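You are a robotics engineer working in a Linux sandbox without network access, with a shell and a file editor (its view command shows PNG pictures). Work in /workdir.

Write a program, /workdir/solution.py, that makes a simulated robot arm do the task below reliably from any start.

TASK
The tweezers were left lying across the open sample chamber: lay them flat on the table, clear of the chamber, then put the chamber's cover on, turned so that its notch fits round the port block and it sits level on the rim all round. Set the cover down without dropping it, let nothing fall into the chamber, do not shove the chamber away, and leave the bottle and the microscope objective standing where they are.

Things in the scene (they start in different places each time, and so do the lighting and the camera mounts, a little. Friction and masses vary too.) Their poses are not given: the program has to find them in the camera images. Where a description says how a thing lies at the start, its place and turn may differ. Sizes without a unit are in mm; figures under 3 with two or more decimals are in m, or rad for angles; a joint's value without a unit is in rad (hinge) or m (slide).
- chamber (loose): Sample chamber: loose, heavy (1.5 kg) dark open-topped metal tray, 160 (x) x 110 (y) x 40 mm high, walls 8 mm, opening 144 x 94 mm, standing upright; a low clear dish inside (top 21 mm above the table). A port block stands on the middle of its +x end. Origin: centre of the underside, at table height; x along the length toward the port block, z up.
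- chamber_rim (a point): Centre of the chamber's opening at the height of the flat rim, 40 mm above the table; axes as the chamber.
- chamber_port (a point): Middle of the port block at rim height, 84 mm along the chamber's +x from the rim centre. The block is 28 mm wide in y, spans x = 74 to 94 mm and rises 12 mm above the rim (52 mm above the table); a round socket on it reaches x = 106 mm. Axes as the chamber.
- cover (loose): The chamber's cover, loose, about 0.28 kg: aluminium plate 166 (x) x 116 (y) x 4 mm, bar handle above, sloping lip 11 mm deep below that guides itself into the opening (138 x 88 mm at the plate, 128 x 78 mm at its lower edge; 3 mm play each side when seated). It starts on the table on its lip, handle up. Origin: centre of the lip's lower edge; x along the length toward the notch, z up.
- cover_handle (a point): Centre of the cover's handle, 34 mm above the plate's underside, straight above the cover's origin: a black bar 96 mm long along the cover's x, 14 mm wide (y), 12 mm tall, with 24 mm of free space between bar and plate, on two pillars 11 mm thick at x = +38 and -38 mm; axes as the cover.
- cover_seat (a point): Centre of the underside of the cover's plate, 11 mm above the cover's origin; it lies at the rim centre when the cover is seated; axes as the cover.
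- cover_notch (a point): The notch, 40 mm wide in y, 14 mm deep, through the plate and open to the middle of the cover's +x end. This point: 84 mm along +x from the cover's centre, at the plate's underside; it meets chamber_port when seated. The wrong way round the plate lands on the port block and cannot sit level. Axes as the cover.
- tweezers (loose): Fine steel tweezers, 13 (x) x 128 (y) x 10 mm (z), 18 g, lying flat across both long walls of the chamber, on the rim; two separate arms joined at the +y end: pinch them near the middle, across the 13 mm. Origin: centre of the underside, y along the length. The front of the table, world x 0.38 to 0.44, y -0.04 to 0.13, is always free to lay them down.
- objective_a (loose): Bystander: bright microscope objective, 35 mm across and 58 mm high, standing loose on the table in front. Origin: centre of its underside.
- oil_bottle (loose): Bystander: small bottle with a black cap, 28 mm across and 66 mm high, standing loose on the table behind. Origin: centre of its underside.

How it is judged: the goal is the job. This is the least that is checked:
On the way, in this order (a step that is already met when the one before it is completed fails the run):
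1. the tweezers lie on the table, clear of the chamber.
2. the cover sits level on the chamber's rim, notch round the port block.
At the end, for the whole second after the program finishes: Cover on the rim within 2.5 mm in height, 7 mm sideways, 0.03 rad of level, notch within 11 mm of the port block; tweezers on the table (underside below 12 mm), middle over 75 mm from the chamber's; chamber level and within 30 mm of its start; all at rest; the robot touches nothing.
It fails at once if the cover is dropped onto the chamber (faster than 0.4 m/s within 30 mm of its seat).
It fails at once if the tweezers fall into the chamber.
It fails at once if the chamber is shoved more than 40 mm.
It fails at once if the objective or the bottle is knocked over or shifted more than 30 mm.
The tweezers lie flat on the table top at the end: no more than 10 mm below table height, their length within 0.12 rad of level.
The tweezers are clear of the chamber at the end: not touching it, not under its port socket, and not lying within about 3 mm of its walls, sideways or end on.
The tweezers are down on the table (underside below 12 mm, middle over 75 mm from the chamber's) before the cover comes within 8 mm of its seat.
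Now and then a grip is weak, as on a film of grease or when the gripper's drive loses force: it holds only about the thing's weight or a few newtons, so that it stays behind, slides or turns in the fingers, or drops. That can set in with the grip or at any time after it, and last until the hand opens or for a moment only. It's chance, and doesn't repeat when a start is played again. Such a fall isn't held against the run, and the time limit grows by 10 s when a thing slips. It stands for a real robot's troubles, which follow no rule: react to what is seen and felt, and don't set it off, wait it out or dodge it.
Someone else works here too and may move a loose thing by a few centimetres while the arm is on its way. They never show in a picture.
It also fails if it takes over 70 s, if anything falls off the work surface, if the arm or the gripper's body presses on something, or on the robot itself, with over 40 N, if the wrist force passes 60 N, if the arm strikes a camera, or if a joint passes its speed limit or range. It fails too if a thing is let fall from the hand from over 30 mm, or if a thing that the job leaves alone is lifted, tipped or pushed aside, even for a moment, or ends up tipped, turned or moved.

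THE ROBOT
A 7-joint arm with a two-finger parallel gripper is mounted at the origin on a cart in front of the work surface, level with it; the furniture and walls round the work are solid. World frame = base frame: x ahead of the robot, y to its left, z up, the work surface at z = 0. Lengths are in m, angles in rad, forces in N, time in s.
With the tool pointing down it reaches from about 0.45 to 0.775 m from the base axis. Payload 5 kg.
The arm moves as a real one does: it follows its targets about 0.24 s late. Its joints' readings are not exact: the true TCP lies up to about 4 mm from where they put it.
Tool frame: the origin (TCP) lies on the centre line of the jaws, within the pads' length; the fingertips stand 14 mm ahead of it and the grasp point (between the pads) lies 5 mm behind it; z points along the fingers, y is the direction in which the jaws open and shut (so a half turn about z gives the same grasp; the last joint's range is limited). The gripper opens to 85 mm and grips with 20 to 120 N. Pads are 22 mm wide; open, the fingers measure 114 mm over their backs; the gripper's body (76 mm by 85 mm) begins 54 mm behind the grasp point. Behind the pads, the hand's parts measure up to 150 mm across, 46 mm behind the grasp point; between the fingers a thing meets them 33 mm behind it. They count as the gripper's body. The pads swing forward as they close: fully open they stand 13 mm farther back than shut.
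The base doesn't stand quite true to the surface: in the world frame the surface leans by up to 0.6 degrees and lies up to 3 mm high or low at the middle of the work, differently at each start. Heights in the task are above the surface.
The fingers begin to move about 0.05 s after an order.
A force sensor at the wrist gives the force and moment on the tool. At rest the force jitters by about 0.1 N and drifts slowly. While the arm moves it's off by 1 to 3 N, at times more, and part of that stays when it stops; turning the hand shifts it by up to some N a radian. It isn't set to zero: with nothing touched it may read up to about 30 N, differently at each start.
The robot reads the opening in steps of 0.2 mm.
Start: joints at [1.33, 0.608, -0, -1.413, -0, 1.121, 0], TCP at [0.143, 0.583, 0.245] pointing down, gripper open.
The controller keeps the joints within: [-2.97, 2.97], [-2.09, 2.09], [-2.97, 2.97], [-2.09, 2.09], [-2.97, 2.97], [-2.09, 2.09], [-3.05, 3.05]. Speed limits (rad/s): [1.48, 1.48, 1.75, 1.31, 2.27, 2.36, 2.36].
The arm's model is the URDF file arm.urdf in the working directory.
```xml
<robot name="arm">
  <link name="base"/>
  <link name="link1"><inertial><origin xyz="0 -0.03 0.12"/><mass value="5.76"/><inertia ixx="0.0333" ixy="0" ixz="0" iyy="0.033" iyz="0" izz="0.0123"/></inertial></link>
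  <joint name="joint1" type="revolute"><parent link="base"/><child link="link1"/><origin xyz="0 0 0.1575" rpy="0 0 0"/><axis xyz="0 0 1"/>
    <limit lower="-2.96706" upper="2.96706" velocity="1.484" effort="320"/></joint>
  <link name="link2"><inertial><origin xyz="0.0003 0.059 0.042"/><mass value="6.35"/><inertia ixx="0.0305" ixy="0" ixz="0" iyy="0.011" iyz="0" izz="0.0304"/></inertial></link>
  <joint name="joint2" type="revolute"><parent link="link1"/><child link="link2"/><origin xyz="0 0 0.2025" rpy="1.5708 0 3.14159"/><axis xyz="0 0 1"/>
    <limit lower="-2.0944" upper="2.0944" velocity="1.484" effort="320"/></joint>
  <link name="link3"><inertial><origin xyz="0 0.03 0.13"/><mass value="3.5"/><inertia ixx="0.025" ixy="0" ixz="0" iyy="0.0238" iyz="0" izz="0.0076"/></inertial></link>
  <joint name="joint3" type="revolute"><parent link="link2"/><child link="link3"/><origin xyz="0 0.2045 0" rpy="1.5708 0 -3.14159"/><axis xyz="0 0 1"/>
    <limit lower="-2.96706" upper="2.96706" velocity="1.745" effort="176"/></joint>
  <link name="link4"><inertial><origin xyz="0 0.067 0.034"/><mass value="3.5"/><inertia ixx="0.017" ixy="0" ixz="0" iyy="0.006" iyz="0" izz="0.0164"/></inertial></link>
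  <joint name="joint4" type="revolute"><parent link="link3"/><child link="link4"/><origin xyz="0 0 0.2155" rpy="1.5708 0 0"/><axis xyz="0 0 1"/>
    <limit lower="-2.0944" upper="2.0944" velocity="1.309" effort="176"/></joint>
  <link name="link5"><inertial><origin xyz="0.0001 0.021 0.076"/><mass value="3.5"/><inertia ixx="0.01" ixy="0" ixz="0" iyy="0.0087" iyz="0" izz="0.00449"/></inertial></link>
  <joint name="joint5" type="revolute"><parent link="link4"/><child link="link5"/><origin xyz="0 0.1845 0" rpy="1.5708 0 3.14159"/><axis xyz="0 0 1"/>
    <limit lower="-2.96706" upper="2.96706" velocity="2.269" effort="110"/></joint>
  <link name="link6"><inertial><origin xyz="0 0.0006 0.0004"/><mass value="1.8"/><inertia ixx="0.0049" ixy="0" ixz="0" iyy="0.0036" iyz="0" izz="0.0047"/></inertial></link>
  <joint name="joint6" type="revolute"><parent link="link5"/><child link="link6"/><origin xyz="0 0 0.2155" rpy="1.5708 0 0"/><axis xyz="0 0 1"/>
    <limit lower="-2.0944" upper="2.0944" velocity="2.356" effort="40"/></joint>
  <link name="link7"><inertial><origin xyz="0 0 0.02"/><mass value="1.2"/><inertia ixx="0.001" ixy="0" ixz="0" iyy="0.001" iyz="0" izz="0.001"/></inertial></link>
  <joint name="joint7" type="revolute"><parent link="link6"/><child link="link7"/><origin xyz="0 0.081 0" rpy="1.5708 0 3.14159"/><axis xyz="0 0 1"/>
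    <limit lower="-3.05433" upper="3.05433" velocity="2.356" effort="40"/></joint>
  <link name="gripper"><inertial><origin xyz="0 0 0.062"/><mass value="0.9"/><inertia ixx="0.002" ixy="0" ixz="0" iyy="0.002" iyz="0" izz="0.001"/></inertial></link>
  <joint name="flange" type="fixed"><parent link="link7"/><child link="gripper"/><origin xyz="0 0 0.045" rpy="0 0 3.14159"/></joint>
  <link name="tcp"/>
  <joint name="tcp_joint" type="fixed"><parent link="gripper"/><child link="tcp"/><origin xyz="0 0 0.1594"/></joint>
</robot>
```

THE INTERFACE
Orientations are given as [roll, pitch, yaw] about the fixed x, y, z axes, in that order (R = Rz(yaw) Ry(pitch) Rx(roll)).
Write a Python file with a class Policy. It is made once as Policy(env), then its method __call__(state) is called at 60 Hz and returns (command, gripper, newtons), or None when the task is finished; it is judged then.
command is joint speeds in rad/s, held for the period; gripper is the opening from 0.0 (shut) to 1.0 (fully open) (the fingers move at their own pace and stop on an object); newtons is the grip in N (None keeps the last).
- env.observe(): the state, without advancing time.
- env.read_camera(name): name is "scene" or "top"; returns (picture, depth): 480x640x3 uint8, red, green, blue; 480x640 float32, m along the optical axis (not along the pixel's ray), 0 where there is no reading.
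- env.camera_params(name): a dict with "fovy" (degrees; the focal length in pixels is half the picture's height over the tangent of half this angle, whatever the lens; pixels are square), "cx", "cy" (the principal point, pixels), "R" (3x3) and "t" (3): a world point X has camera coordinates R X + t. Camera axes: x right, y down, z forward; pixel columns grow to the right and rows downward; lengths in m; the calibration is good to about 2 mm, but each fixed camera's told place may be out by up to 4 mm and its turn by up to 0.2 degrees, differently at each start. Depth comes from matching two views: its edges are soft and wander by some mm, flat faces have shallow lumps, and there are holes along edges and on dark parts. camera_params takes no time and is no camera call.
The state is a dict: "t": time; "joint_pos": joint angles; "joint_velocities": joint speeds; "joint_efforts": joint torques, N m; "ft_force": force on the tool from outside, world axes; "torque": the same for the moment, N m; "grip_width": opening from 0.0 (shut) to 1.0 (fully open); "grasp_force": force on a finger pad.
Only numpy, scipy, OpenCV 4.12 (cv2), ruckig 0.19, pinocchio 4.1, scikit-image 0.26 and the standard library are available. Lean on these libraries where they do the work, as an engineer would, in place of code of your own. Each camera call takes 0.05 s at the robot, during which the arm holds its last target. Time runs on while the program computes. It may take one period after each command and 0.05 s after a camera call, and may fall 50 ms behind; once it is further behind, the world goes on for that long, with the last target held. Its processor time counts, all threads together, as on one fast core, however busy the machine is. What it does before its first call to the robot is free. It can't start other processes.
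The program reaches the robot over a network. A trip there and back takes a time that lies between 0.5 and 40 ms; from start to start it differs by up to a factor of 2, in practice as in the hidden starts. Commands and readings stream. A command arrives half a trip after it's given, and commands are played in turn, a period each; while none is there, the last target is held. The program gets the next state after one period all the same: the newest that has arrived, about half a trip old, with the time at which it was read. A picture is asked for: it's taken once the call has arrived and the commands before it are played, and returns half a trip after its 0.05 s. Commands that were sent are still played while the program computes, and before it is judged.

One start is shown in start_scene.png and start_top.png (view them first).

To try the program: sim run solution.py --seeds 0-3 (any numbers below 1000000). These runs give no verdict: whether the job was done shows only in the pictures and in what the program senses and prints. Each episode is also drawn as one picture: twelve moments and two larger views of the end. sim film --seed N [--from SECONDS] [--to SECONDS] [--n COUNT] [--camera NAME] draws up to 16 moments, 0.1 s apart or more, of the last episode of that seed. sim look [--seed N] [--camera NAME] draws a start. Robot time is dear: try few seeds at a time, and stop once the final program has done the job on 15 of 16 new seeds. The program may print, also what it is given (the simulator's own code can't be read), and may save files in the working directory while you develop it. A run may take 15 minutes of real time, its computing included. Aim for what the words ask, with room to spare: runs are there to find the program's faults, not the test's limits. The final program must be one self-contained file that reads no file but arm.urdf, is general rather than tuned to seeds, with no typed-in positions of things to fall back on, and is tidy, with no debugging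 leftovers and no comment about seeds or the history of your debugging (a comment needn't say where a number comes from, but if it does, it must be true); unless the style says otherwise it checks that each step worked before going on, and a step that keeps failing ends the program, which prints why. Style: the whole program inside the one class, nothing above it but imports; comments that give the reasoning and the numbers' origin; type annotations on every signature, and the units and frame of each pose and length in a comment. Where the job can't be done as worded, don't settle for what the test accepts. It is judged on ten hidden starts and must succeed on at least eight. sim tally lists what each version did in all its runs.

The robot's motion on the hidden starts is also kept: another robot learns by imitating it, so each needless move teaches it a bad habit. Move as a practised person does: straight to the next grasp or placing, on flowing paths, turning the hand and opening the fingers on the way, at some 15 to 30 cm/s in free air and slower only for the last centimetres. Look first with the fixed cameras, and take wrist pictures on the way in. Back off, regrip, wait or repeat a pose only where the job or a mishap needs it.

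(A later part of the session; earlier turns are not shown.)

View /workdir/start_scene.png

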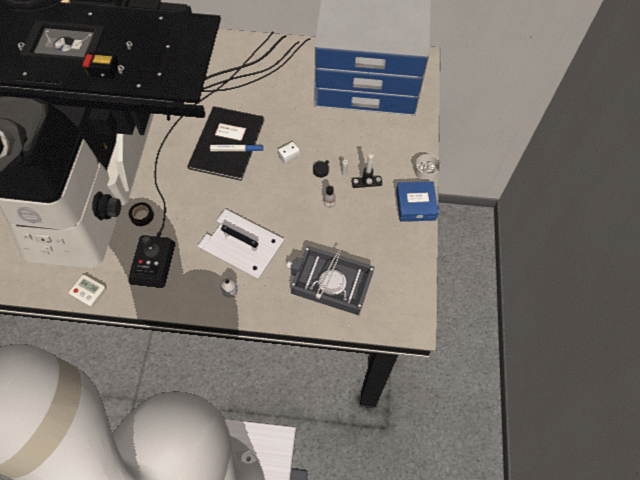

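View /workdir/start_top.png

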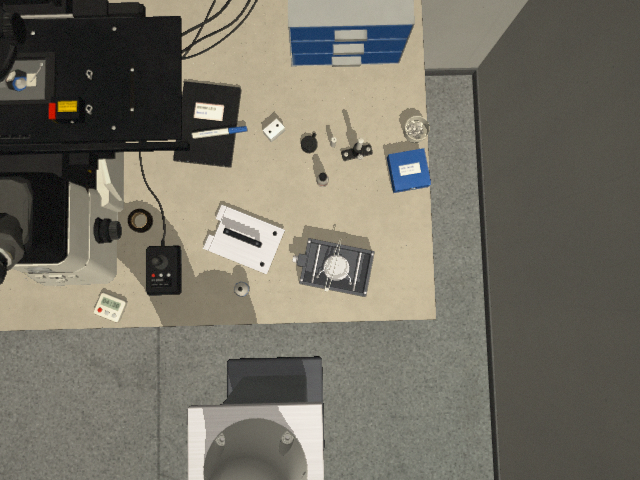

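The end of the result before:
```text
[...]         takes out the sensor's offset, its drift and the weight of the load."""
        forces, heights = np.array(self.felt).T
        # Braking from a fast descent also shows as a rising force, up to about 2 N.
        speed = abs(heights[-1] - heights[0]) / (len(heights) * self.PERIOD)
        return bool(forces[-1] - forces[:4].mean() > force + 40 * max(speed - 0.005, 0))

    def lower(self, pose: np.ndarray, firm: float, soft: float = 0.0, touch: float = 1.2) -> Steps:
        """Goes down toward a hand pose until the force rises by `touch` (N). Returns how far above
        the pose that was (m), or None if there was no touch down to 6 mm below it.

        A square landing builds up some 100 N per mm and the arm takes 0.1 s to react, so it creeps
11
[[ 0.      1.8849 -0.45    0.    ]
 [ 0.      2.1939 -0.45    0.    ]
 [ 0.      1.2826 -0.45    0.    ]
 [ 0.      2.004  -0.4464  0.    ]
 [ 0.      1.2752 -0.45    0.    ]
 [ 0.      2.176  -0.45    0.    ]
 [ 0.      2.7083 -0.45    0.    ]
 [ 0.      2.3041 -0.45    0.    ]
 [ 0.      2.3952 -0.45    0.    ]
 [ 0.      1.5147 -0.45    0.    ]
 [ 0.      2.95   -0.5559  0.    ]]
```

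```bash
cd /workdir && cat solution.py
```

```bash
cd /workdir && sim tally; cat inj.txt; cat dbg.txt
```

```text
from collections import deque
from collections.abc import Callable, Generator, Sequence
from itertools import pairwise, product
from typing import Any, NamedTuple

import cv2
import numpy as np
import pinocchio as pin
import ruckig
from scipy.spatial.transform import Rotation


class Policy:
    """Takes the tweezers off the sample chamber, lays them on the table and seats the cover.

    Lengths are in m, angles in rad, forces in N and times in s unless a comment says mm.
    A pose is [x, y, z, roll, pitch, yaw], in the world frame unless a comment names another.
    The pose of a thing is that of its origin. The pose of the hand is that of the TCP with z
    pointing back up the fingers, so a hand that points down has no roll or pitch; its yaw is
    not wrapped, because the last joint cannot go all the way round.

    Depth is too lumpy to place anything by, so it only finds things roughly and shows whether the
    cover has slid in the fingers; poses come from fitting outlines to the colour pictures. The
    cameras and the joints can each be out by more than the cover's 3 mm of play, so the held cover
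    is lined up with the chamber in one camera's view, where those errors cancel. Things are set
    down by touch. Each piece of the job is a generator that yields one command per period.
    """

    Command = tuple[np.ndarray, float, float]  # joint speeds (rad/s), opening (0 to 1), grip (N)
    Steps = Generator[Command, None, Any]  # a piece of the job, one command per period

    class Mishap(Exception):
        """A step did not work; the message says how that showed."""

    class View(NamedTuple):
        light: np.ndarray  # log brightness, about 0 for the bare table, NaN where something is in the way
        height: np.ndarray  # z by depth (m, world), NaN where there is no reading
        projection: np.ndarray  # 3x4, world (m) to pixels
        eye: np.ndarray  # the camera's place (m, world)

    class Probes(NamedTuple):
        pairs: np.ndarray  # n x 2 points (m, thing's frame); the first of each should be the brighter
        either: int = 0  # so many leading pairs also count, for less, the other way round

    Model = Callable[[np.ndarray], Probes]  # how a thing looks from an eye (m, thing's frame)

    class Fit(NamedTuple):
        pose: np.ndarray  # of the thing (world)
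        score: float  # evidence summed over the probes, to compare poses by
        quality: float  # mean contrast of the probes in sight, -1 to 1
        seen: float  # share of the probes in sight

    class Stroke(NamedTuple):
        start: float  # on the command clock (s)
        progress: ruckig.Trajectory  # from 0 to 1
        shift: np.ndarray  # change of the hand's pose (world)

    PERIOD = 1 / 60  # s
    # Sizes from the task (m).
    FULL_OPENING = 0.085
    RIM = 0.040  # above the chamber's origin
    PLATE = 0.015  # top of the cover's plate above its origin
    SEATED = np.array([0, 0, 0.029, 0, 0, 0])  # cover in the chamber's frame: rim less 11 mm of lip
    # Hand in the cover's frame: the grasp point, 5 mm behind the TCP, on the bar 45 mm up.
    COVER_GRASP = np.array([0, 0, 0.040, 0, 0, 0])
    # Hand in the tweezers' frame: jaws across them, a little toward the heavier joined end,
    # fingertips 1.5 mm short of the underside so that the tweezers mostly reach the table first.
    TWEEZERS_GRASP = np.array([0, 0.003, 0.0155, 0, 0, np.pi / 2])

    # TCP heights (m, world) that keep the load 15 mm or more above the 66 mm bottle.
    TRAVEL = 0.100
    HOVER = 0.122  # for the cover, which hangs 40 mm below the TCP
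    PEEK = 0.160  # high enough for the scene camera to see the tweezers under the fingers
    # TCP place (m, world) well short of the microscope, which the depth shows from x = 0.44 for y > 0.3.
    # The way in leads through it, and from it the arm hides little of the bench.
    LOOKOUT = np.array([0.35, 0.23, 0.20])
    STAGE = np.array([0.70, 0.11])  # near right corner of its stage, at wrist height (m, world)
    SPEED = 0.28  # m/s in free air
    OVERLAP = 0.28  # s by which a stroke begins before the last one ends: rounds a corner by about 2 cm
    GRIP = 25.0  # N: nine times the cover's weight, yet it can level itself between the pads
    ELBOW = -0.45  # rad, joint 3: swings the elbow 8 cm further out of the scene camera's sight line
    WRIST_RANGE = 2.95  # rad, joint 7: 0.1 inside its stop
    ATTEMPTS = 5

    BENCH = np.array([[0.33, -0.48], [0.78, 0.24]])  # corners of the searched area (m, world)
    MIDDLE = BENCH.mean(0)
    CELL = 0.004  # of the bench map (m)
    MAP_SHAPE = np.rint((BENCH[1] - BENCH[0]) / CELL).astype(int) + 1
    # Fit qualities. In practice pictures the chamber and the cover fit with about 0.4 to 0.7,
    # the tweezers, whose arms are thinner than a pixel, with about 0.25 to 0.45.
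    GOOD = 0.33
    FAINT = 0.17

    def __init__(self, env: Any) -> None:
        cv2.setNumThreads(1)
        self.env = env
        self.arm = pin.buildModelFromUrdf("arm.urdf")
        self.arm_data = self.arm.createData()
        self.tcp_frame = self.arm.getFrameId("tcp")
        self.stencils = {thing: self.draw_stencils(thing) for thing in ("chamber", "cover")}
        self.lenses, self.rays, self.eyes = {}, {}, {}  # by camera, see load_camera()
        self.exposure, self.depth_offset = {}, {}  # by camera, see map_bench()
        for camera in ("top", "scene"):
            self.load_camera(camera, env.camera_params(camera))
        self.plane = np.zeros(3)  # the table: slope in x, slope in y, height at MIDDLE (m, world)
        self.chamber = self.cover = self.tweezers = np.zeros(6)  # poses, set by survey()
        self.taken = np.zeros((0, 0), np.uint8)  # bench map, 1 where there is no bare table

        self.state = env.observe()
        self.joints = np.array(self.state["joint_pos"], float)  # the controller's target
        self.goal = np.zeros(6)  # where the hand will be once all strokes are done
        self.goal = self.hand()
        self.strokes: list[Policy.Stroke] = []
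        self.clock = 0.0  # counts commands, so the time a picture takes does not skip any path
        self.opening = self.FULL_OPENING  # ordered (m)
        self.holding = False
        self.picked_at = self.goal  # hand pose at the latest grasp
        self.let_go_at: np.ndarray | None = None  # hand pose where that grasp ended, once it has
        self.felt: deque[tuple[float, float]] = deque(maxlen=15)  # upward force and TCP z, last 0.25 s
        self.script = self.job()

    def __call__(self, state: dict[str, Any]) -> Command | None:
        self.state = state
        self.felt.append((state["ft_force"][2], self.hand()[2]))
        try:
            return next(self.script, None)
        except self.Mishap as mishap:
            print(f"Giving up: {mishap}.")
            return None

    # ------------------------------------------------------------------ the job

    def job(self) -> Steps:
        """Looks while the arm is out of the way, swings in past the microscope and does the two steps."""
        self.survey()
        yaw = self.nearest(self.compose(self.tweezers, self.TWEEZERS_GRASP))[5]
        self.stroke([*self.LOOKOUT, 0, 0, (self.goal[5] + yaw) / 2])
        yield from self.finish(0.46)  # its braking time, so the next stroke takes over at speed
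        yield from self.persist(self.clear_tweezers, self.relocate_tweezers)
        yield from self.persist(self.fit_cover, self.relocate_cover)
        print("Done: the tweezers are on the table and the cover is seated.")

    def persist(self, step: Callable[[], Steps], relocate: Callable[[], Steps]) -> Steps:
        """Does a step. After a mishap, relocate finds the thing and says if it is in place anyway."""
        self.let_go_at = None
        for attempt in range(1, self.ATTEMPTS + 1):
            try:
                if attempt == 1 or not (yield from relocate()):
                    yield from step()
                return
            except self.Mishap as mishap:
                print(f"Attempt {attempt} at {self.state['t']:.1f} s: {mishap}.")
                self.goal, self.strokes = self.target(), []
                yield from self.put_back()
        raise self.Mishap(f"{step.__name__} failed {self.ATTEMPTS} times")

    def clear_tweezers(self) -> Steps:
        """Picks the tweezers up and lays them down. Still holding them when they touch at the
        table's height, on a spot seen to be bare, is the proof that it worked."""
        # 18 mm to spare each side, and the fingers' backs stay inside the chamber's end walls.
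        self.opening = 0.050
        self.travel(self.nearest(self.compose(self.tweezers, self.TWEEZERS_GRASP)), self.PEEK)
        yield from self.finish(0.1)
        self.follow_tweezers(self.look("scene"))
        grasp = self.nearest(self.compose(self.tweezers, self.TWEEZERS_GRASP))
        if self.tweezers[2] - self.table(self.tweezers) < self.RIM - 0.005:
            grasp[2] += 0.003  # fallen tweezers have no free space under them for the fingertips
        yield from self.pick(grasp, "tweezers", self.TRAVEL)

        spot = self.choose_spot()
        heel = self.relative(grasp, self.compose(self.tweezers, [0, 0.06, 0, 0, 0, 0]))
        spot[4] = np.copysign(0.035, heel[0])  # the joined end leads by 2 mm: it gives, so the touch is soft
        self.travel(spot, self.TRAVEL)
        yield from self.finish(self.OVERLAP)
        # With the table and the TCP out by up to 3 and 4 mm the fingertips may still land first.
        gap = yield from self.lower(spot, 0.007)
        as_expected = gap is not None and gap < 0.009
        for _ in range(6):
            if gap is None or gap < 0.009:
                break
            # Tweezers that turned in the fingers land on one end: drawing them along lays them flat.
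            spot[:2] += 0.008 * np.array([np.cos(spot[5]), np.sin(spot[5])])
            self.stroke([*spot[:2], *self.goal[2:]], 0.05)
            yield from self.finish()
            gap = yield from self.lower(spot, 0.007, gap, 3.0)
        if gap is not None and gap > 0.025:
            raise self.Mishap("the tweezers do not come down to the table")
        yield from self.release(0.030)
        if not as_expected:
            raise self.Mishap("the tweezers did not touch down at the table's height")

    def choose_spot(self) -> np.ndarray:
        """The hand pose for laying the held tweezers down: on bare table, on the way to the cover.
        The strip said to be free is not relied on, for the chamber or the cover can reach into it."""
        taken = self.taken.copy()
        for thing in (self.chamber, self.cover):  # either may have moved since the survey
            footprint = product((-0.083, 0.095), (-0.058, 0.058))  # m, its frame: holds plate or port block
            corners = [self.compose(thing, [x, y, 0, 0, 0, 0])[:2] for x, y in footprint]
            cv2.fillConvexPoly(taken, cv2.convexHull(self.cell(np.array(corners))[:, ::-1].copy()), 1)
        room = self.CELL * cv2.distanceTransform(1 - taken, cv2.DIST_L2, 5)  # to the nearest thing or edge
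        places = self.BENCH[0] + self.CELL * np.argwhere(room > 0.04)[::3]
        reach = np.linalg.norm(places, axis=1)
        beside_stage = np.linalg.norm(np.maximum(self.STAGE - places, 0), axis=1) < 0.13  # about two wrist radii
        places = places[(reach > 0.44) & (reach < 0.70) & ~beside_stage]  # joint 4 meets its stop at 0.41 m
        if not len(places):
            raise self.Mishap("there is no room on the table for the tweezers")
        turns = np.linspace(-np.pi / 2, np.pi / 2, 13)
        headings = np.c_[np.cos(self.goal[5] + turns), np.sin(self.goal[5] + turns)]
        tweezers = places[:, None, None] + headings[:, None] * np.linspace(-0.064, 0.064, 7)[:, None]
        route = places[:, None] + (self.goal[:2] - places)[:, None] * np.linspace(0, 1, 9)[:, None]
        at_hand, at_tweezers, on_route = (
            room[tuple(np.moveaxis(self.cell(points), -1, 0))] for points in (places, tweezers, route)
        )
        # The hand needs 75 mm round it, the tweezers 55 mm in case someone shifts a neighbour.
        cramped = np.maximum(0.075 - at_hand, 0)[:, None] + np.maximum(0.055 - at_tweezers.min(-1), 0)
        carry = np.linalg.norm(places - self.goal[:2], axis=1)
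        # The stretch over other things counts double: if the tweezers drop, it should be onto the table.
        length = carry * (1 + (on_route == 0).mean(-1)) + np.linalg.norm(places - self.cover[:2], axis=1)
        cost = 20 * cramped + length[:, None] + 0.05 * abs(turns)  # room first, then a short way, little turning
        place, turn = np.unravel_index(np.argmin(cost), cost.shape)
        height = self.table(places[place]) + self.TWEEZERS_GRASP[2]
        return self.nearest(np.array([*places[place], height, 0, 0, self.goal[5] + turns[turn]]))

    def fit_cover(self) -> Steps:
        """Picks the cover up, seats it, lifts the hand clear and looks at the result."""
        yield from self.rise(self.TRAVEL)
        self.opening = 0.060  # 23 mm to spare each side of the bar
        self.travel(self.plan_cover()[0], self.TRAVEL)
        yield from self.finish(0.1)
        view = self.look("scene")
        self.cover = self.follow(view, self.cover_model, self.cover)
        self.chamber = self.follow(self.hide_cover(view, self.cover), self.chamber_model, self.chamber)
        grasp, seat = self.plan_cover()
        yield from self.pick(grasp, "cover", self.HOVER + self.cover[2] - self.table(self.cover))

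        self.travel(seat, self.goal[2])
        yield from self.arrive(0.002)
        yield from self.seat_cover(self.relative(grasp, self.cover))
        yield from self.release(0.045)

        yield from self.rise(self.HOVER + 0.01)
        yield from self.arrive(0.005)
        self.cover = self.compose(self.chamber, self.SEATED)
        fit = self.fit([self.look("scene")], self.cover_model, self.cover, x=(20, 4), y=(20, 4), yaw=(0.15, 0.05))
        if fit.quality < self.GOOD or not self.is_seated(fit.pose):
            raise self.Mishap("the cover does not lie square on the chamber")

    def seat_cover(self, held: np.ndarray) -> Steps:
        """Lines the cover up and lowers it onto the rim. `held` is its expected pose in the hand's frame."""
        for attempt in range(3):
            view = self.look("scene")
            expected = self.compose(self.hand(), held)
            cover = self.find_held_cover(view, expected)
            self.chamber = self.follow(self.hide_cover(view, cover), self.chamber_model, self.chamber)
            seated = self.compose(self.chamber, self.SEATED)
            error = self.relative(seated, cover)
            if attempt > 0:
                if np.all(abs(error[:2]) < 0.004) and error[2] < 0.008:
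                    # The lip is in the opening: a firmer push turns the cover level in the pads.
                    yield from self.lower(self.goal - [0, 0, error[2], 0, 0, 0], error[2], touch=5.0)
< truncated lines 261-736 >
...map_bench(self, shots: dict[str, tuple[np.ndarray, np.ndarray]]) -> np.ndarray:
        """Measures the table's plane and brightness. Returns a plan of the bench whose three layers
        say, from -1 to 1, whether a cell is raised (over 7 mm), tall (over 26 mm) and dark.
        Cells that neither camera sees are 0."""
        planes, cells, layers = [], [], []
        for camera, (picture, depth) in shots.items():
            x, y, z = (self.rays[camera][..., axis] * depth + np.float32(self.eyes[camera][axis]) for axis in range(3))
            (near, right), (far, left) = self.BENCH
            keep = (x > near) & (x < far) & (y > right) & (y < left) & (z > -0.03) & (z < 0.11)
            places, z, blue = np.c_[x[keep], y[keep]], z[keep], picture[..., 2][keep]
            design = np.c_[places - self.MIDDLE, np.ones(len(z))]
            bare = abs(z) < 0.02
            for _ in range(4):
                plane = np.linalg.lstsq(design[bare][::7], z[bare][::7], rcond=None)[0]
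                height = z - design @ plane
                bare = abs(height) < 0.007
            planes.append(plane)
            self.exposure[camera] = float(np.median(blue[bare]))
            cells.append(self.cell(places) @ [self.MAP_SHAPE[1], 1])
            darkness = 0.65 - blue / self.exposure[camera]
            layers.append(np.clip([(height - 0.007) / 0.005, (height - 0.026) / 0.006, darkness / 0.15], -1, 1))
        # Each camera's depth is off by up to about 9 mm, the table by only 3, so the measured
        # height is mostly distrusted; the slope is trusted more.
        self.plane = np.mean(planes, 0) * [0.85, 0.85, 0.25]
        self.depth_offset = {camera: plane[2] - self.plane[2] for camera, plane in zip(shots, planes)}
        cells, layers = np.concatenate(cells), np.concatenate(layers, 1)
        count = np.maximum(np.bincount(cells, minlength=self.MAP_SHAPE.prod()), 1)
        means = [np.bincount(cells, layer, self.MAP_SHAPE.prod()) / count for layer in layers]
        return np.stack(means, -1).reshape(*self.MAP_SHAPE, 3).astype(np.float32)

    def cell(self, places: np.ndarray) -> np.ndarray:
        """Row and column on the bench map of places (m, world)."""
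        return np.clip(np.rint((places - self.BENCH[0]) / self.CELL), 0, self.MAP_SHAPE - 1).astype(np.int32)

    def draw_stencils(self, thing: str) -> list[tuple[float, np.ndarray]]:
        """How the chamber or the cover looks on the bench map, for yaws over half a turn."""
        columns, rows = np.meshgrid(*[np.arange(-26, 27) * self.CELL] * 2)
        stencils = []
        for yaw in np.arange(20) * np.pi / 20:
            x = abs(rows * np.cos(yaw) + columns * np.sin(yaw))  # m, thing's frame
            y = abs(columns * np.cos(yaw) - rows * np.sin(yaw))
            outside = np.maximum(x - 0.081, y - 0.056)  # both are about 162 by 112 mm
            body, surround = 1.0 * (outside < -0.002), 1.0 * ((outside > 0.006) & (outside < 0.018))
            # Small telling parts are weighted up so that they count beside the large areas.
            if thing == "chamber":
                rim, floor, dish = (outside < 0) & (outside > -0.009), outside < -0.016, np.hypot(x, y) < 0.031
                layers = [body - surround, 2 * rim - 0.5 * floor - surround, body - 2 * dish - surround]
            else:
                handle = (x < 0.048) & (y < 0.007)
                layers = [body - 2 * surround, 5 * handle - 0.5 * body, 6 * handle - body]
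            stencils.append((yaw, np.stack(layers, -1).astype(np.float32)))
        return stencils

    def match_stencils(self, bench: np.ndarray, thing: str) -> np.ndarray:
        """The thing's rough pose, either way round."""
        matches = []
        for yaw, stencil in self.stencils[thing]:
            _, score, _, corner = cv2.minMaxLoc(cv2.matchTemplate(bench, stencil, cv2.TM_CCORR))
            matches.append((score, yaw, corner[1] + len(stencil) // 2, corner[0] + len(stencil) // 2))
        _, yaw, *cell = max(matches)
        place = self.BENCH[0] + np.array(cell) * self.CELL
        return np.array([*place, self.table(place), 0, 0, yaw])

    def follow(self, view: View, model: Model, last: np.ndarray, faint: bool = False) -> np.ndarray:
        """The pose of a thing that someone may have moved by a few cm. The hand hides part of it,
        so the last pose, found with a clear view, stands unless another is plainly better.
        A faint thing takes more proof: in the hand's shadow, clutter can outscore it by 10 or more."""
        quality, seen, margin = (self.FAINT, 0.6, 15) if faint else (self.GOOD, 0.15, 7)
        here = self.fit([view], model, last, x=(1, 1), y=(1, 1), yaw=(0.01, 0.01))
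        there = self.fit([view], model, last, x=(56, 3.5), y=(56, 3.5), yaw=(0.36, 0.06))
        if there.quality > quality and there.seen > seen and there.score > here.score + margin:
            return there.pose
        if here.seen > 0.4 and here.quality < 0.5 * quality:
            raise self.Mishap("something is no longer where it was seen")
        return last

    def follow_tweezers(self, view: View) -> None:
        """Updates the chamber's pose and the tweezers', which ride on it."""
        on_chamber = self.relative(self.chamber, self.tweezers)
        self.chamber = self.follow(view, self.chamber_model, self.chamber)
        if on_chamber[2] > self.PLATE + 0.005:  # anywhere lower they have only just been searched for
            carried = self.compose(self.chamber, on_chamber)
            self.tweezers = self.follow(self.fine_lines(view), self.tweezers_model, carried, faint=True)

    def find_held_cover(self, view: View, expected: np.ndarray) -> np.ndarray:
        """The held cover's pose. Between the pads it can slide along the bar, slide down or pitch.
        One camera's colour picture confuses the last two with a sideways shift; depth does not."""
        pose = self.fit([view], self.cover_model, expected, x=(32, 4), y=(16, 4)).pose
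        # Points on the plate (m, cover's frame), away from the soft depth edges of its rim and the bar.
        grid = product(np.arange(-0.066, 0.06, 0.004), np.arange(0.022, 0.044, 0.004), (-1, 1))
        plate = np.array([(x, side * y, self.PLATE, 1) for x, y, side in grid])
        points = plate @ self.placement(pose).homogeneous.T
        pixels = points @ view.projection.T
        columns, rows = np.clip(np.rint(pixels[:, :2] / pixels[:, 2:]), 0, (639, 479)).astype(int).T
        excess = view.height[rows, columns] - points[:, 2]
        seen = (abs(excess) < 0.04) & np.isfinite(view.light[rows, columns])
        if seen.sum() > 60:
            slope, rise = np.polyfit(plate[seen, 0], excess[seen], 1)
            if abs(slope) * np.std(plate[seen, 0]) < 0.0035:  # lumps in the depth can fake 2 mm
                slope, rise = 0.0, np.median(excess[seen])
            rise -= np.clip(rise, -0.001, 0.001)  # the first mm is mostly noise
            pose = pose + [0, 0, rise, 0, -np.arctan(slope), 0]
        fit = self.fit([view], self.cover_model, pose, x=(24, 4), y=(16, 4))
        if fit.quality < self.GOOD:
            raise self.Mishap("the cover is not to be seen in the hand")
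        return fit.pose

    def fit_both_ways(
        self, views: Sequence[View], model: Model, guess: np.ndarray, **search: tuple[float, float]
    ) -> Fit:
        """The better of the fits round a level pose and round that pose turned end for end."""
        one, other = (self.fit(views, model, guess + [0, 0, 0, 0, 0, turn], **search) for turn in (0, np.pi))
        return one if one.score >= other.score else other

    def fit(self, views: Sequence[View], model: Model, guess: np.ndarray, **search: tuple[float, float]) -> Fit:
        """Searches a grid round a pose, then four ever finer ones round the best so far. Each keyword
        frees one axis as (reach, step): x and y along the thing's heading and z in mm, angles in rad."""
        spans = np.array([search.get(axis, (0, 0)) for axis in ("x", "y", "z", "roll", "pitch", "yaw")])
        reach, step = spans.T * [0.001, 0.001, 0.001, 1, 1, 1]
        heading = pin.utils.rotate("z", guess[5])
        probes = [model(self.placement(guess).actInv(view.eye)) for view in views]
        pose = guess
        for _ in range(5):
            axes = [np.arange(-round(r / s), round(r / s) + 1) * s if s else [0.0] for r, s in zip(reach, step)]
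            offsets = np.stack(np.meshgrid(*axes), -1).reshape(-1, 6)
            poses = pose + np.c_[offsets[:, :3] @ heading.T, offsets[:, 3:]]
            frames = np.tile(np.eye(4), (len(poses), 1, 1))
            frames[:, :3, :3], frames[:, :3, 3] = Rotation.from_euler("xyz", poses[:, 3:]).as_matrix(), poses[:, :3]
            scores = np.zeros(len(poses))
            for (view, pairs), first in product(zip(views, probes), range(0, len(poses), 256)):
                # A probe in sight that finds nothing counts against a pose; a hidden one is neutral.
                evidence = self.contrasts(view, pairs, frames[first:first + 256]) - 0.12
                scores[first:first + 256] += cv2.patchNaNs(evidence, 0).sum(1)
            best = np.argmax(scores)
            pose, reach, step = poses[best], step, step / 2
        final = np.concatenate([self.contrasts(view, pairs, frames[[best]])[0] for view, pairs in zip(views, probes)])
        seen = np.isfinite(final)
        return self.Fit(pose, float(scores[best]), float(final[seen].sum() / max(seen.sum(), 1)), float(seen.mean()))

    @staticmethod
    def contrasts(view: View, probes: Probes, frames: np.ndarray) -> np.ndarray:
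        """For each 4x4 frame (thing to world) and probe, how much brighter the probe's first point is
        than its second. That is squashed to -1..1, so a few strong edges cannot outvote the rest."""
        pairs, either = probes
        points = np.c_[np.concatenate([pairs[:, 0], pairs[:, 1]]), np.ones(2 * len(pairs))].T.astype(np.float32)
        u, v, w = (view.projection @ frames).transpose(1, 0, 2).astype(np.float32) @ points
        light = cv2.remap(view.light, u / w, v / w, cv2.INTER_LINEAR, borderValue=np.nan)
        step = light[:, :len(pairs)] - light[:, len(pairs):]
        contrast = step / (abs(step) + 0.2)
        contrast[:, :either] = np.maximum(contrast[:, :either], -0.4 * contrast[:, :either])
        return contrast

    # ------------------------------------------------------------------ how things look
    # Sizes below are in mm in each thing's own frame. Outlines are from the task; the dots, screws,
    # rails, clip posts, dish and the tweezers' arms were measured in rectified practice pictures.

    @staticmethod
    def edge(
        corners: Sequence[Sequence[float]], z: float, spacing: float, left: float = 2.5, right: float = 2.5
    ) -> np.ndarray:
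        """Pairs of points (m) `left` and `right` of a polyline that is brighter to its left."""
        corners, probes = np.array(corners, float), []
        for start, run in zip(corners, np.diff(corners, axis=0)):
            length = np.linalg.norm(run)
            count = max(1, round(length / spacing))
            points = np.c_[start + np.outer((np.arange(count) + 0.5) / count, run), np.full(count, z)]
            normal = np.array([-run[1], run[0], 0]) / length
            probes.append(np.stack([points + left * normal, points - right * normal], 1))
        return np.concatenate(probes) / 1000

    def line(self, corners: Sequence[Sequence[float]], z: float, spacing: float, side: float) -> np.ndarray:
        """Probes for a thin line that is brighter than what lies `side` away on either hand."""
        return np.concatenate([self.edge(corners, z, spacing, 0, offset) for offset in (side, -side)])

    @staticmethod
    def spot(centre: Sequence[float], radius: float, count: int) -> np.ndarray:
        """Probes for a spot that is brighter than a ring round it."""
        angles = (np.arange(count) + 0.5) * 2 * np.pi / count
        ring = centre + radius * np.c_[np.cos(angles), np.sin(angles), np.zeros(count)]
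        return np.stack([np.tile(centre, (count, 1)), ring], 1) / 1000

    def cover_model(self, eye: np.ndarray) -> Probes:
        """Bright notched plate, black bar, two dark dots at the far end from the notch."""
        plate = [(-83, -58), (83, -58), (83, -20), (69, -20), (69, 20), (83, 20), (83, 58), (-83, 58), (-83, -58)]
        bar = [(-48, -7), (-48, 7), (48, 7), (48, -7), (-48, -7)]
        dots = [self.spot((-63.5, y, 15.5), 8.5, 8)[:, ::-1] for y in (-40, 40)]
        outline = self.edge(plate, 15, 8)  # in the arm's shadow it can be darker than the table beyond
        return self.Probes(np.concatenate([outline, self.edge(bar, 49, 10, 3, 3), *dots]), len(outline))

    def chamber_model(self, eye: np.ndarray) -> Probes:
        """Dark silhouette as seen from the eye, with the bright fittings on and in it."""
        probes = [self.spot((x, y, 40.5), 4.5, 4) for x in (-76, 76) for y in (-46, 46)]  # screws
        probes += [self.line([(x, -42), (x, 42)], 19, 14, 5) for x in (-50, 50)]  # rails
        probes += [self.spot((x, 30.5, 14), 6, 4) for x in (-40, 40)]  # clip posts
        dish = [(31 * np.cos(angle), 31 * np.sin(angle)) for angle in np.linspace(0, 2 * np.pi, 15)]
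        probes.append(self.edge(dish, 16, 14, 3, 3))
        # The port block is darker than the table off the other end, which tells the ends apart.
        probes.append(np.array([[(-110, y, 52), (88, y, 52)] for y in range(-9, 10, 3)]) / 1000)
        for wall in pairwise([(80, -20), (80, -55), (-80, -55), (-80, 55), (80, 55), (80, 20)]):
            side = self.edge(wall, 40, 7)
            # A wall that faces the eye is as dark as the rim, so the silhouette runs along its foot.
            probes.append(side * [1, 1, 0] if self.faces(side, eye) else side)
        for wall in pairwise([(82, 14), (94, 14), (94, -14), (82, -14)]):  # port block
            side = self.edge(wall, 52, 4)
            if not self.faces(side, eye):
                probes.append(side)
        return self.Probes(np.concatenate(probes))

    @staticmethod
    def faces(side: np.ndarray, eye: np.ndarray) -> bool:
        """Whether the eye is on the bright side of a straight row of probes."""
        return bool((eye - side[0, 0]) @ (side[0, 0] - side[0, 1]) > 0)

    def tweezers_model(self, eye: np.ndarray) -> Probes:
        """Two bright arms that bow out from the block where they are joined."""
        arms = [self.line([(s * 4, 54), (s * 5.6, 15), (s * 5.2, -12), (s * 2.2, -58)], 8, 5, 4.5) for s in (-1, 1)]
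        return self.Probes(np.concatenate([*arms, self.spot((0, 60, 10), 9, 18)]))

    def tweezers_streak(self, eye: np.ndarray) -> Probes:
        """The tweezers among faint_marks(): one streak with plain ground to either side."""
        flanks = [self.edge([(s * 4, 62), (s * 5, 15), (s * 4.5, -12), (s * 2, -60)], 6, 3, 0, -s * 9) for s in (-1, 1)]
        return self.Probes(np.concatenate(flanks))
```

```text
version 1, probe.py: 8 runs, on seeds 0-7; peak wrist force 0 N, highest fall 0 mm, largest shift of a thing to be left alone 0 mm
version 2, dev.py: 3 runs, on seeds 0-2; peak wrist force 64 N, highest fall 1 mm, largest shift of a thing to be left alone 8 mm
version 3, dev.py: 4 runs, on seeds 0-3; peak wrist force 43 N, highest fall 0 mm, largest shift of a thing to be left alone 0 mm
version 4, dev.py: 4 runs, on seeds 3-6; peak wrist force 8 N, highest fall 0 mm, largest shift of a thing to be left alone 0 mm
version 5, dev.py: 8 runs, on seeds 7-14; peak wrist force 76 N, highest fall 7 mm, largest shift of a thing to be left alone 1 mm
version 6, dev.py: 6 runs, on seeds 8,12,15-18; peak wrist force 10 N, highest fall 0 mm, largest shift of a thing to be left alone 0 mm
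version 7, dev.py: 8 runs, on seeds 19-26; peak wrist force 10 N, highest fall 0 mm, largest shift of a thing to be left alone 0 mm
version 8, dev.py: 6 runs, on seeds 24-29; peak wrist force 10 N, highest fall 0 mm, largest shift of a thing to be left alone 0 mm
version 9, inj.py: 3 runs, on seeds 25-26,28; peak wrist force 18 N, highest fall 4 mm, largest shift of a thing to be left alone 0 mm
version 10, inj.py: 4 runs, on seeds 21-24; peak wrist force 72 N, highest fall 0 mm, largest shift of a thing to be left alone 0 mm
The program as it stands hasn't run.

_Dbg = Policy
MODE = int(open('/workdir/mode').read())
class Policy(_Dbg):
    did = False
    def lower(s, pose, firm, soft=0., touch=1.2):
        if MODE == 0 and soft > .013 and not s.did:
            s.did = True; pose = pose + [.010, .008, 0, 0, 0, 0]; s.travel(pose, s.goal[2]); yield from s.finish()
        if MODE >= 2 and not s.did:
            s.did = True
            yield from super().lower(pose, .004, .012); yield from s.release(.03); yield from s.pause(.3); raise s.Mishap('INJECTED')
        return (yield from super().lower(pose, firm, soft, touch))
    def grasp(s, pose, name):
        if MODE == 1 and name == 'cover': pose = pose + [0, 0, .009, 0, 0, 0]
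        yield from super().grasp(pose, name)
    def choose_spot(s):
        if MODE == 2 and not s.did: return s.nearest(s.compose(s.cover, [0, .04, .0305, 0, 0, .1]))
        if MODE == 3 and not s.did: return s.nearest(s.compose(s.chamber, [-.02, 0, .0555, 0, 0, 1.57 + .5]))
        return super().choose_spot()


import pickle, time, os
np.set_printoptions(precision=4, suppress=True, linewidth=200)
_Base = Policy
class _Env:
    def __init__(s, env): s.e = env; s.shots = []
    def observe(s): return s.e.observe()
    def camera_params(s, c): return s.e.camera_params(c)
    def read_camera(s, c):
        a = s.e.observe(); r = s.e.read_camera(c); s.shots.append((c, r, a, s.e.observe())); return r
class Policy(_Base):
    def __init__(s, env):
        s.log = []; s.fits = []; super().__init__(_Env(env)); s.name = '/workdir/data/r%d.pkl' % (env.camera_params('top')['t'][2] * 1e6)
        print(s.name)
    def fit(s, views, model, *a, **k):
        f = super().fit(views, model, *a, **k); s.fits.append((len(s.env.shots), model.__name__, tuple(f)))
        if len(s.env.shots) > 2 and k['x'][0] != 1 and (model.__name__[:2] == 'co' or np.abs(f.pose - a[0])[:2].max() > .004): print('%.2f' % s.state['t'], model.__name__[:5], 'd', ((f.pose - a[0])*1e3).round().astype(int), 'S%.0f q%.2f s%.2f' % (f.score, f.quality, f.seen), end='\n')
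        return f
    def lower(s, *a, **k):
        r = yield from super().lower(*a, **k); print('%.2f lower gap' % s.state['t'], r and round(r*1e3, 1)); return r
    def __call__(s, st):
        try: r = super().__call__(st)
        except Exception:
            import traceback; print(traceback.format_exc()); r = None
        s.log.append((st, s.joints.copy(), s.opening))
        if r is None or st['t'] > 68:
            r = None
            pickle.dump(dict(log=s.log, shots=s.env.shots, fits=s.fits, plane=s.plane, eyes=s.eyes, top_p=s.env.camera_params('top'), scene_p=s.env.camera_params('scene')), open(s.name, 'wb'))
        return r
```

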